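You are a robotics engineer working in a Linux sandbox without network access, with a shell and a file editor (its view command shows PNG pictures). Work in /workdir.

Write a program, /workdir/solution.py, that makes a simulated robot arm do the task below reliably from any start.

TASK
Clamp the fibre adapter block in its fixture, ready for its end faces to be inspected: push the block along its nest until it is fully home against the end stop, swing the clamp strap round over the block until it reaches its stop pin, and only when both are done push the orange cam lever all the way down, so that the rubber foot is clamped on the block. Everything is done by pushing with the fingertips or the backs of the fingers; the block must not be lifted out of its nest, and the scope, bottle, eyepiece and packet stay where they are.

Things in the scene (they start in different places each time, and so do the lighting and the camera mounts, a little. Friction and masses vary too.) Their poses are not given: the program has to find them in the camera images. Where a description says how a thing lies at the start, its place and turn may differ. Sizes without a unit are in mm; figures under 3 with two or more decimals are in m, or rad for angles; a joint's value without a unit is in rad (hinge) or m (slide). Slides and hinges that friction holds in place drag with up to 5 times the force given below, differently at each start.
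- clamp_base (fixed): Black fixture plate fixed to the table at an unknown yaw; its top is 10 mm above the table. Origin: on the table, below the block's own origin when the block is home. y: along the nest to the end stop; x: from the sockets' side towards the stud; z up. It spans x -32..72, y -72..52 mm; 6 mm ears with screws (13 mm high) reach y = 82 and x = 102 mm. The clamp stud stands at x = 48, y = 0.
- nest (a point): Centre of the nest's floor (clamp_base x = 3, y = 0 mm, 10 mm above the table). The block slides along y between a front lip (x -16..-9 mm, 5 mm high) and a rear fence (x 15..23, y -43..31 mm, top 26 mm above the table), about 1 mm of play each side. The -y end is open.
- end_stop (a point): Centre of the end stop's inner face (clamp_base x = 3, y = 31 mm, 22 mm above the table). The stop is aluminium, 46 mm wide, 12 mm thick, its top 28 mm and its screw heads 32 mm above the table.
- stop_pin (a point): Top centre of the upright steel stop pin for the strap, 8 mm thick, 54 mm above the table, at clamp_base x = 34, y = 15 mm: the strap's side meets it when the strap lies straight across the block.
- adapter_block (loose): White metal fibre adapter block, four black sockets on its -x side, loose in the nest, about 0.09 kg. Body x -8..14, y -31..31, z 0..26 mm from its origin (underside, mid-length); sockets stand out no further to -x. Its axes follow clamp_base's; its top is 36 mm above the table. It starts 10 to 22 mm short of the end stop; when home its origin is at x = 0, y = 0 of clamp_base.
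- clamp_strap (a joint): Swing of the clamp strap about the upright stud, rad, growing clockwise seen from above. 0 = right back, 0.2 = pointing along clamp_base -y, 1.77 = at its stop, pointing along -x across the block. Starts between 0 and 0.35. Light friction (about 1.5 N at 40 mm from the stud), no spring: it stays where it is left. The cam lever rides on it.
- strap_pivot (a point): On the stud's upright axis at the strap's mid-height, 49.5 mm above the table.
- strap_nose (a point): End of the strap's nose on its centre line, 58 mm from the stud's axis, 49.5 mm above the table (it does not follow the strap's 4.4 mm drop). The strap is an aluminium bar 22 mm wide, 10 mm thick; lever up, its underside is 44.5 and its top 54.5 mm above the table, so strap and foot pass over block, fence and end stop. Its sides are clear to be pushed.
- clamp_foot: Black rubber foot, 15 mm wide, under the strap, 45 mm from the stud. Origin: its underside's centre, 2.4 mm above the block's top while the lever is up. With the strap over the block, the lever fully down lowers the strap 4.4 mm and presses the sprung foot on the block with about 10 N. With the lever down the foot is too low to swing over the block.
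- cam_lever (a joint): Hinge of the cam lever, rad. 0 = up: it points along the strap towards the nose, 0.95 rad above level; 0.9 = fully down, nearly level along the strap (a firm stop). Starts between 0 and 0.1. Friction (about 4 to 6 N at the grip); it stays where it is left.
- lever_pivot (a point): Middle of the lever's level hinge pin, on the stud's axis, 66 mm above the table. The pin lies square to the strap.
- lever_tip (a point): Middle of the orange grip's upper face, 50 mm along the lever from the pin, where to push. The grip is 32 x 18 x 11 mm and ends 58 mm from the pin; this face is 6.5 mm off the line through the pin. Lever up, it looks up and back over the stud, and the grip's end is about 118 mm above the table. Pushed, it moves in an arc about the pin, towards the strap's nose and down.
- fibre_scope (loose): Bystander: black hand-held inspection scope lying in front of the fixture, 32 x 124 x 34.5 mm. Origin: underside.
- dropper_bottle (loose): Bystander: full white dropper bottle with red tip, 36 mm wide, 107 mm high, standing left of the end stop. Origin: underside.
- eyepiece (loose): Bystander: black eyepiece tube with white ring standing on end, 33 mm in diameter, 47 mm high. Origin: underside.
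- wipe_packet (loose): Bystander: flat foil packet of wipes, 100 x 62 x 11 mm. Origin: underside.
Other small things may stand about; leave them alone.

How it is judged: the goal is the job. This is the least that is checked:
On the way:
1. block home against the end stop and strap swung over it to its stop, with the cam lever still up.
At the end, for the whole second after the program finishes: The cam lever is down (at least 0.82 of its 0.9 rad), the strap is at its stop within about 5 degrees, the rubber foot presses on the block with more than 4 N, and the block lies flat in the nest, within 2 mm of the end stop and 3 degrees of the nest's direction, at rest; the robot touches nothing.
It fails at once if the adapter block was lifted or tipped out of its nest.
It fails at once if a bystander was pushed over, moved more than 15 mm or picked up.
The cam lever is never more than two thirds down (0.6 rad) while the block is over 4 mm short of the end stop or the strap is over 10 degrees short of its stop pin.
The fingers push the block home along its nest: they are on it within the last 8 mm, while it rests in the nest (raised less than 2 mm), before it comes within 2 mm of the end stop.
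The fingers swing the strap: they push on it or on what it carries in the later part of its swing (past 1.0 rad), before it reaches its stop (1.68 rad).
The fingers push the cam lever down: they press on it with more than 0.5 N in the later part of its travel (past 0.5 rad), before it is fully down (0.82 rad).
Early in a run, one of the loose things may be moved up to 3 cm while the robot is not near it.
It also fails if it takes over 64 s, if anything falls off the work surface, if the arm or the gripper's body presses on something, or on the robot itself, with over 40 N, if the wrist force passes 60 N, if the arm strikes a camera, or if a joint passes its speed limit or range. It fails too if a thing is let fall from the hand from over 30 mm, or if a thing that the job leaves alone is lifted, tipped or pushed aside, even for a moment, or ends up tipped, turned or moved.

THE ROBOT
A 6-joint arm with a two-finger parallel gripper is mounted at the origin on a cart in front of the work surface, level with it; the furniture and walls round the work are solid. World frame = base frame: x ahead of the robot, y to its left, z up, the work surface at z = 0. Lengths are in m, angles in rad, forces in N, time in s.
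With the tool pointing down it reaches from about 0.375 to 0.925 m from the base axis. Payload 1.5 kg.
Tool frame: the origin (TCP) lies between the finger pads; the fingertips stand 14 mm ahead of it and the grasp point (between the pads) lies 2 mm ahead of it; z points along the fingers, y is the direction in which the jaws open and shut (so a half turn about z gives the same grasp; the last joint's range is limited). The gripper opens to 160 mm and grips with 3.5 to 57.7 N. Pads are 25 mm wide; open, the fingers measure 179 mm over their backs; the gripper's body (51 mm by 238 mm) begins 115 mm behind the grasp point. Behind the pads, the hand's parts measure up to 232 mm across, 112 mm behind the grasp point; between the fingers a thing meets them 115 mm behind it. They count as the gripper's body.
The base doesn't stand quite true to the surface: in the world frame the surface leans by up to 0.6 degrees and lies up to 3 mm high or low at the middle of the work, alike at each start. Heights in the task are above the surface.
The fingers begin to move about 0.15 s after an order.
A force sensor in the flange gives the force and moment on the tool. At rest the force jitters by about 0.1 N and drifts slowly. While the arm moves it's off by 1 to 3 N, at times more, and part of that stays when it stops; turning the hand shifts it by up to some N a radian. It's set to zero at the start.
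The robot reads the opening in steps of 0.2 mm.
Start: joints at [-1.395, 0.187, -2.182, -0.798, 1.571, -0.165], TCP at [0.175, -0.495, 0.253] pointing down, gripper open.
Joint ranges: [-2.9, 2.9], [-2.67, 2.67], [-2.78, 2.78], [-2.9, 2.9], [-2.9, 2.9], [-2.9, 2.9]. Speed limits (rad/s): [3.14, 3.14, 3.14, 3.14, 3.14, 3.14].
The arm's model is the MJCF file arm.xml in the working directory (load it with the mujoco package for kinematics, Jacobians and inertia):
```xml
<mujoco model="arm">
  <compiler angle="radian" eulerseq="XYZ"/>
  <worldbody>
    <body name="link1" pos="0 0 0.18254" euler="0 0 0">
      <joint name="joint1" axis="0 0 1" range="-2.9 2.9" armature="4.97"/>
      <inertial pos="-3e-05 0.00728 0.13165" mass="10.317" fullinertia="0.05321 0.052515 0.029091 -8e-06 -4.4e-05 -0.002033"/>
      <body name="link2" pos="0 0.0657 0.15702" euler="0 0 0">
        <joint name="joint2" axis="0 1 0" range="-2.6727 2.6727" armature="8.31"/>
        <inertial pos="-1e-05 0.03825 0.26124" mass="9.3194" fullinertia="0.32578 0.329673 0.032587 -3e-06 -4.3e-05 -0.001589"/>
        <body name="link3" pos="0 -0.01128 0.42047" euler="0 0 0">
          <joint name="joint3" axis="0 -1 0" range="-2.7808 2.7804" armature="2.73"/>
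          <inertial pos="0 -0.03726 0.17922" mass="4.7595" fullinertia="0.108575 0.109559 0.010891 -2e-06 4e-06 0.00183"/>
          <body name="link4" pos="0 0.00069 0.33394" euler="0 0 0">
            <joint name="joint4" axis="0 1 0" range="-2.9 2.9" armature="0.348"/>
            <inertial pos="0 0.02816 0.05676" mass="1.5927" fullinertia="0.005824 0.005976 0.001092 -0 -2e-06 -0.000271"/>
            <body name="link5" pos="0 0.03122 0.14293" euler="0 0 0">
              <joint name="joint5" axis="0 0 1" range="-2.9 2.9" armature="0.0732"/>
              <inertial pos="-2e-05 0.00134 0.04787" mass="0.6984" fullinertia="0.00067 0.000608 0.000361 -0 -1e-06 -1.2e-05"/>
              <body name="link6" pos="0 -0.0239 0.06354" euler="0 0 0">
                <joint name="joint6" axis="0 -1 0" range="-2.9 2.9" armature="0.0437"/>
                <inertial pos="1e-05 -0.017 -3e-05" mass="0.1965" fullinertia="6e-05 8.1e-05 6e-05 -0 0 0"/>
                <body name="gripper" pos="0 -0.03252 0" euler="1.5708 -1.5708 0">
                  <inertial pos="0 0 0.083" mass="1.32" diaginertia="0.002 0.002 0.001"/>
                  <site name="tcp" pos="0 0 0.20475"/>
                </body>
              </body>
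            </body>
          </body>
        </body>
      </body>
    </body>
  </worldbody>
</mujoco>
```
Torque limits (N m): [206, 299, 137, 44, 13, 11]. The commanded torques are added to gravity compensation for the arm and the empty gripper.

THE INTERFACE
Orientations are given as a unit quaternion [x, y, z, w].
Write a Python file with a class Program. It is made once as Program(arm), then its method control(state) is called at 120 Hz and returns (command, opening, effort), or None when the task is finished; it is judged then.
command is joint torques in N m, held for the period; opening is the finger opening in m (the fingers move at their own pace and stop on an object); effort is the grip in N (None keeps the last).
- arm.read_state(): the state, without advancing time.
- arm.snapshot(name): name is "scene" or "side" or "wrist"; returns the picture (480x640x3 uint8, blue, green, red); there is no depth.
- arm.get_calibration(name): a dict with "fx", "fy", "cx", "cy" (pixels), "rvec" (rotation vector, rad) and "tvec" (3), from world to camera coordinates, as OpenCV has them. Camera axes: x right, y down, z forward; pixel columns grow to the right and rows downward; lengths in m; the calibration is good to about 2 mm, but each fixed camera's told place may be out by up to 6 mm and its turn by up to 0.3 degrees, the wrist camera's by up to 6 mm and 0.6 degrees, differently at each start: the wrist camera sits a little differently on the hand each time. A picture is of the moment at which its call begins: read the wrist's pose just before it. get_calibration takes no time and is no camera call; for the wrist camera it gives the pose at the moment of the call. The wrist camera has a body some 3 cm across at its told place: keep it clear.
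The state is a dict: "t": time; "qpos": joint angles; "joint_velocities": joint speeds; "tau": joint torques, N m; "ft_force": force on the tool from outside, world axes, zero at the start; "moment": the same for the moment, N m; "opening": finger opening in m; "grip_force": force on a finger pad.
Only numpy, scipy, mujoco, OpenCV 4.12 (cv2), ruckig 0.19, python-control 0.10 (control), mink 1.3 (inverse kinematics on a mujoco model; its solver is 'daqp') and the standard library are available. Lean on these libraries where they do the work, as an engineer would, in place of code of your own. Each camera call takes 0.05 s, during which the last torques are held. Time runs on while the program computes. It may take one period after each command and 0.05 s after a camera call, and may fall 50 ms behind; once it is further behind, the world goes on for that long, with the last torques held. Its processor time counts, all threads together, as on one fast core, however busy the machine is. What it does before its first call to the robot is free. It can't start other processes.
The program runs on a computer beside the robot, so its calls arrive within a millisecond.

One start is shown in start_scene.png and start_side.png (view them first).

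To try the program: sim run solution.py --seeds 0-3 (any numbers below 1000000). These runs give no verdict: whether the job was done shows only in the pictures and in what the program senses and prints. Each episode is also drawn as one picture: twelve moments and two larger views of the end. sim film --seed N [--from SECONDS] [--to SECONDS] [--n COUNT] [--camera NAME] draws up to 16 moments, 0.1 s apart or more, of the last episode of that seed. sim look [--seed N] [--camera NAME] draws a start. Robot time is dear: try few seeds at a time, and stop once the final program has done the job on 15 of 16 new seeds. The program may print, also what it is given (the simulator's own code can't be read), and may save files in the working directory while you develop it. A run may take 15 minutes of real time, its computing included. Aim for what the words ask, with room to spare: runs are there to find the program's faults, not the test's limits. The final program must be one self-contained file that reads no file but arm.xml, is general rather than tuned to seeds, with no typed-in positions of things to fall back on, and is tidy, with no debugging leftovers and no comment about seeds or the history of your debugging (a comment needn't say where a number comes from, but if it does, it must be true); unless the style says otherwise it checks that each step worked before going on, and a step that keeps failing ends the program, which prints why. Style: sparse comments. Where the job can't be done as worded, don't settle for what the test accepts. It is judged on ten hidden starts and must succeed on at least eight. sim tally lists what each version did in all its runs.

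View /workdir/start_scene.png

View /workdir/start_side.png

```bash
cd /workdir; ls -la; sim --help; cat arm.xml | head -50; nproc; python -V
```

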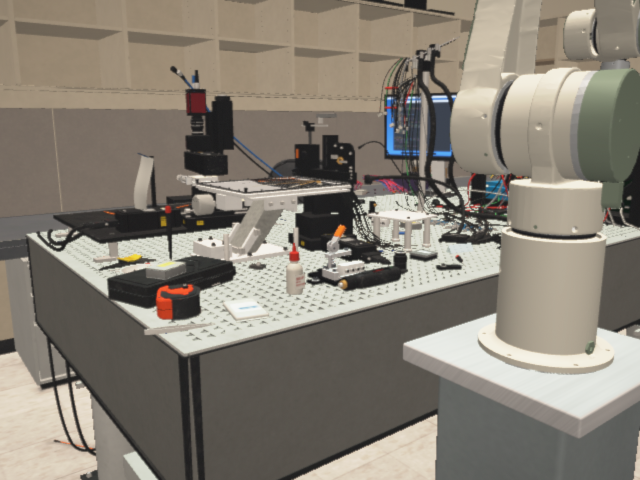

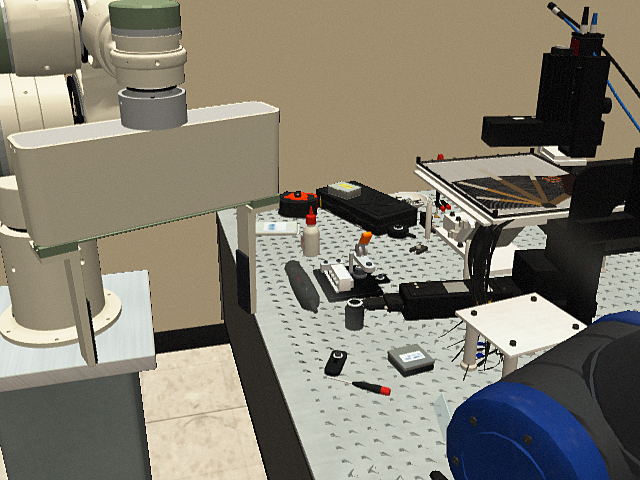

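```text
total 936
drwxr-xr-x  3 agent agent   4096 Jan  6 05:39 .
drwxr-xr-x 23 root  root    4096 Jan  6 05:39 ..
-rw-r--r--  1 agent agent   2090 Jan  1  1970 arm.xml
drwxr-xr-x  2 agent agent   4096 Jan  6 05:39 pics
-rw-r--r--  1 agent agent 362464 Jan  1  1970 start_scene.png
-rw-r--r--  1 agent agent 577277 Jan  1  1970 start_side.png
usage: sim [-h] {run,look,film,tally} ...

positional arguments:
  {run,look,film,tally}

options:
  -h, --help            show this help message and exit
<mujoco model="arm">
  <compiler angle="radian" eulerseq="XYZ"/>
  <worldbody>
    <body name="link1" pos="0 0 0.18254" euler="0 0 0">
      <joint name="joint1" axis="0 0 1" range="-2.9 2.9" armature="4.97"/>
      <inertial pos="-3e-05 0.00728 0.13165" mass="10.317" fullinertia="0.05321 0.052515 0.029091 -8e-06 -4.4e-05 -0.002033"/>
      <body name="link2" pos="0 0.0657 0.15702" euler="0 0 0">
        <joint name="joint2" axis="0 1 0" range="-2.6727 2.6727" armature="8.31"/>
        <inertial pos="-1e-05 0.03825 0.26124" mass="9.3194" fullinertia="0.32578 0.329673 0.032587 -3e-06 -4.3e-05 -0.001589"/>
        <body name="link3" pos="0 -0.01128 0.42047" euler="0 0 0">
          <joint name="joint3" axis="0 -1 0" range="-2.7808 2.7804" armature="2.73"/>
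          <inertial pos="0 -0.03726 0.17922" mass="4.7595" fullinertia="0.108575 0.109559 0.010891 -2e-06 4e-06 0.00183"/>
          <body name="link4" pos="0 0.00069 0.33394" euler="0 0 0">
            <joint name="joint4" axis="0 1 0" range="-2.9 2.9" armature="0.348"/>
            <inertial pos="0 0.02816 0.05676" mass="1.5927" fullinertia="0.005824 0.005976 0.001092 -0 -2e-06 -0.000271"/>
            <body name="link5" pos="0 0.03122 0.14293" euler="0 0 0">
              <joint name="joint5" axis="0 0 1" range="-2.9 2.9" armature="0.0732"/>
              <inertial pos="-2e-05 0.00134 0.04787" mass="0.6984" fullinertia="0.00067 0.000608 0.000361 -0 -1e-06 -1.2e-05"/>
              <body name="link6" pos="0 -0.0239 0.06354" euler="0 0 0">
                <joint name="joint6" axis="0 -1 0" range="-2.9 2.9" armature="0.0437"/>
                <inertial pos="1e-05 -0.017 -3e-05" mass="0.1965" fullinertia="6e-05 8.1e-05 6e-05 -0 0 0"/>
                <body name="gripper" pos="0 -0.03252 0" euler="1.5708 -1.5708 0">
                  <inertial pos="0 0 0.083" mass="1.32" diaginertia="0.002 0.002 0.001"/>
                  <site name="tcp" pos="0 0 0.20475"/>
                </body>
              </body>
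            </body>
          </body>
        </body>
      </body>
    </body>
  </worldbody>
</mujoco>4
Python 3.13.15
```

```bash
cd /workdir; for c in run look film tally; do sim $c --help; done; ls pics; sim look --seed 0 --camera wrist; sim look --seed 1; ls pics
```

```text
usage: sim run [-h] [--seeds SEEDS] [--film] program

positional arguments:
  program

options:
  -h, --help     show this help message and exit
  --seeds SEEDS
  --film
usage: sim look [-h] [--seed SEED] [--camera CAMERA]

options:
  -h, --help       show this help message and exit
  --seed SEED
  --camera CAMERA
usage: sim film [-h] [--seed SEED] [--from START] [--to STOP] [--n N]
                [--camera CAMERA]

options:
  -h, --help       show this help message and exit
  --seed SEED
  --from START
  --to STOP
  --n N
  --camera CAMERA
usage: sim tally [-h] [program]

positional arguments:
  program

options:
  -h, --help  show this help message and exit
picture: /workdir/pics/look_1.png
picture: /workdir/pics/look_2.png
look_1.png
look_2.png
```

View /workdir/pics/look_1.png

View /workdir/pics/look_2.png

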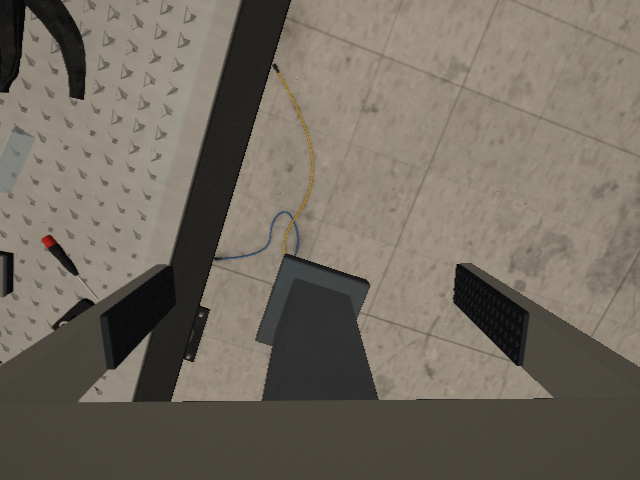

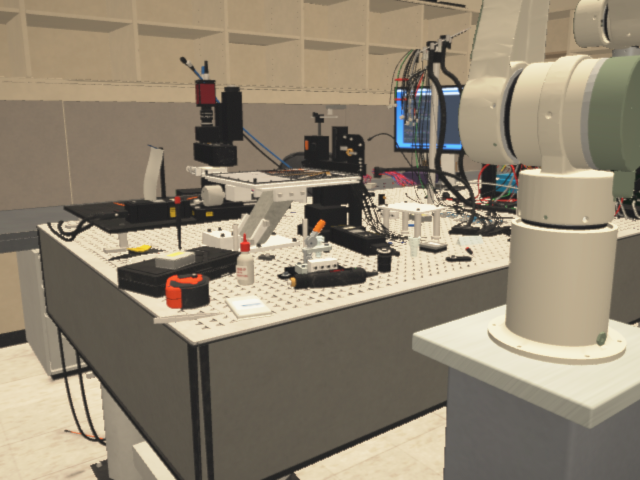

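```bash
cd /workdir; mkdir -p dev; cat > dev/p0.py <<'E'
import numpy as np, cv2, pickle, os, time
class Program:
    def __init__(s, arm): s.arm=arm
    def control(s, st):
        d={'st':st}
        for n in ['scene','side','wrist']:
            d[n]=(s.arm.get_calibration(n), s.arm.snapshot(n))
            print(n,d[n][0])
        print(st, os.getcwd())
        pickle.dump(d,open('dev/start_%d.pkl'%len([f for f in os.listdir('dev') if f.startswith('start_')]),'wb'))
        return None
E
sim run dev/p0.py --seeds 0-3; ls dev pics
```

```text
seed 0: ran (1.45 s)
  peaks (forces smoothed over 0.04 s; joint_speed as a share of its limit): {'wrist_N': 1.9, 'joint_speed': 0.03}
  printed:
    scene {'fx': 568.9791648560358, 'fy': 568.9791648560358, 'cx': 320.69185164867804, 'cy': 238.36285312746043, 'rvec': array([ 0.88389886, -1.87178839,  1.49786902]), 'tvec': array([0.32290653, 0.14156883, 0.88992292])}
    side {'fx': 671.8511029761518, 'fy': 671.8511029761518, 'cx': 324.5166397474036, 'cy': 231.31292873975897, 'rvec': array([ 1.92844978, -0.28936976,  0.17514697]), 'tvec': array([-0.42902565,  0.16640364,  1.16850822])}
    wrist {'fx': 359.9522271455046, 'fy': 359.9522271455046, 'cx': 313.765219174375, 'cy': 236.48919255941559, 'rvec': array([-0.52333244,  3.03987164,  0.35996782]), 'tvec': array([0.00135062, 0.47262135, 0.55338188])}
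    {'t': 0.0, 'qpos': array([-1.39514085,  0.19252166, -2.18996564, -0.79138124,  1.5708377 ,
           -0.16520949]), 'joint_velocities': array([ 0.0019446 , -0.00112429, -0.0039271 , -0.00162883, -0.00323741,
           -0.00012743]), 'tau': array([-2.08969170e-01, -3.19395941e+01,  2.02088685e+01, -5.38516772e+00,
           -1.90382515e-02,  1.83470175e-02]), 'ft_force': array([0., 0., 0.]), 'moment': array([-2.79766816e-05, -3.93640848e-04,  2.38117443e-04]), 'grip_force': 0.0, 'opening': 0.159906} /workdir
seed 1: ran (1.45 s)
  peaks (forces smoothed over 0.04 s; joint_speed as a share of its limit): {'wrist_N': 1.9, 'joint_speed': 0.03}
  printed:
    scene {'fx': 568.9791648560358, 'fy': 568.9791648560358, 'cx': 320.69185164867804, 'cy': 238.36285312746043, 'rvec': array([ 0.9284245 , -1.85386752,  1.49455213]), 'tvec': array([0.36371178, 0.15000386, 0.88131924])}
    side {'fx': 671.8511029761518, 'fy': 671.8511029761518, 'cx': 324.5166397474036, 'cy': 231.31292873975897, 'rvec': array([ 1.96549371, -0.27247502,  0.17351059]), 'tvec': array([-0.4364682 ,  0.14451272,  1.17775641])}
    wrist {'fx': 359.9522271455046, 'fy': 359.9522271455046, 'cx': 313.765219174375, 'cy': 236.48919255941559, 'rvec': array([-0.52333244,  3.03987164,  0.35996782]), 'tvec': array([0.00135008, 0.4726203 , 0.55338572])}
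    {'t': 0.0, 'qpos': array([-1.39513629,  0.19252584, -2.18997201, -0.79138578,  1.57083899,
           -0.16519742]), 'joint_velocities': array([-0.00072998,  0.0007611 , -0.00335666, -0.00018011,  0.00420511,
            0.00324728]), 'tau': array([-1.99052094e-01, -3.19995626e+01,  2.02315028e+01, -5.37837622e+00,
            3.14969578e-02,  4.26411400e-02]), 'ft_force': array([0., 0., 0.]), 'moment': array([0.00456252, 0.00304151, 0.00171921]), 'grip_force': 0.0, 'opening': 0.159906} /workdir
seed 2: ran (1.45 s)
  peaks (forces smoothed over 0.04 s; joint_speed as a share of its limit): {'wrist_N': 1.9, 'joint_speed': 0.03}
  printed:
    scene {'fx': 568.9791648560358, 'fy': 568.9791648560358, 'cx': 320.69185164867804, 'cy': 238.36285312746043, 'rvec': array([ 0.92891672, -1.86563602,  1.50175215]), 'tvec': array([0.32534392, 0.15184413, 0.89280587])}
    side {'fx': 671.8511029761518, 'fy': 671.8511029761518, 'cx': 324.5166397474036, 'cy': 231.31292873975897, 'rvec': array([ 1.92738302, -0.27337775,  0.17249415]), 'tvec': array([-0.44087857,  0.18555605,  1.17325646])}
    wrist {'fx': 359.9522271455046, 'fy': 359.9522271455046, 'cx': 313.765219174375, 'cy': 236.48919255941559, 'rvec': array([-0.52333244,  3.03987164,  0.35996782]), 'tvec': array([0.00134522, 0.47261385, 0.55339083])}
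    {'t': 0.0, 'qpos': array([-1.39513015,  0.192526  , -2.18996907, -0.79138167,  1.57083402,
           -0.16519376]), 'joint_velocities': array([-0.00121229, -0.00165367,  0.00240558,  0.00137632,  0.00233105,
           -0.00297134]), 'tau': array([-2.08804883e-01, -3.20398741e+01,  2.02070814e+01, -5.38607940e+00,
           -1.48886329e-02, -3.28877420e-02]), 'ft_force': array([0., 0., 0.]), 'moment': array([-7.00398779e-05,  6.62834659e-04,  4.99839276e-04]), 'grip_force': 0.0, 'opening': 0.159906} /workdir
seed 3: ran (1.45 s)
  peaks (forces smoothed over 0.04 s; joint_speed as a share of its limit): {'wrist_N': 1.9, 'joint_speed': 0.03}
  printed:
    scene {'fx': 568.9791648560358, 'fy': 568.9791648560358, 'cx': 320.69185164867804, 'cy': 238.36285312746043, 'rvec': array([ 0.95496756, -1.84354449,  1.51882681]), 'tvec': array([0.34441006, 0.17489739, 0.88808539])}
    side {'fx': 671.8511029761518, 'fy': 671.8511029761518, 'cx': 324.5166397474036, 'cy': 231.31292873975897, 'rvec': array([ 1.95232728, -0.24589697,  0.2126163 ]), 'tvec': array([-0.4437125 ,  0.13853249,  1.17648569])}
    wrist {'fx': 359.9522271455046, 'fy': 359.9522271455046, 'cx': 313.765219174375, 'cy': 236.48919255941559, 'rvec': array([-0.52333244,  3.03987164,  0.35996782]), 'tvec': array([0.00134881, 0.47261893, 0.55338351])}
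    {'t': 0.0, 'qpos': array([-1.39513457,  0.19252518, -2.18997363, -0.79138219,  1.57084513,
           -0.16519982]), 'joint_velocities': array([-0.00184924,  0.00201175,  0.00036934,  0.00214622, -0.00077654,
           -0.00206308]), 'tau': array([-2.47080758e-01, -3.21076014e+01,  2.01967786e+01, -5.33477298e+00,
            6.69164638e-03, -6.50386047e-03]), 'ft_force': array([0., 0., 0.]), 'moment': array([-0.00359182,  0.00056258,  0.00273813]), 'grip_force': 0.0, 'opening': 0.159906} /workdir
4 run
dev:
p0.py
start_0.pkl
start_1.pkl
start_2.pkl
start_3.pkl

pics:
look_1.png
look_2.png
```

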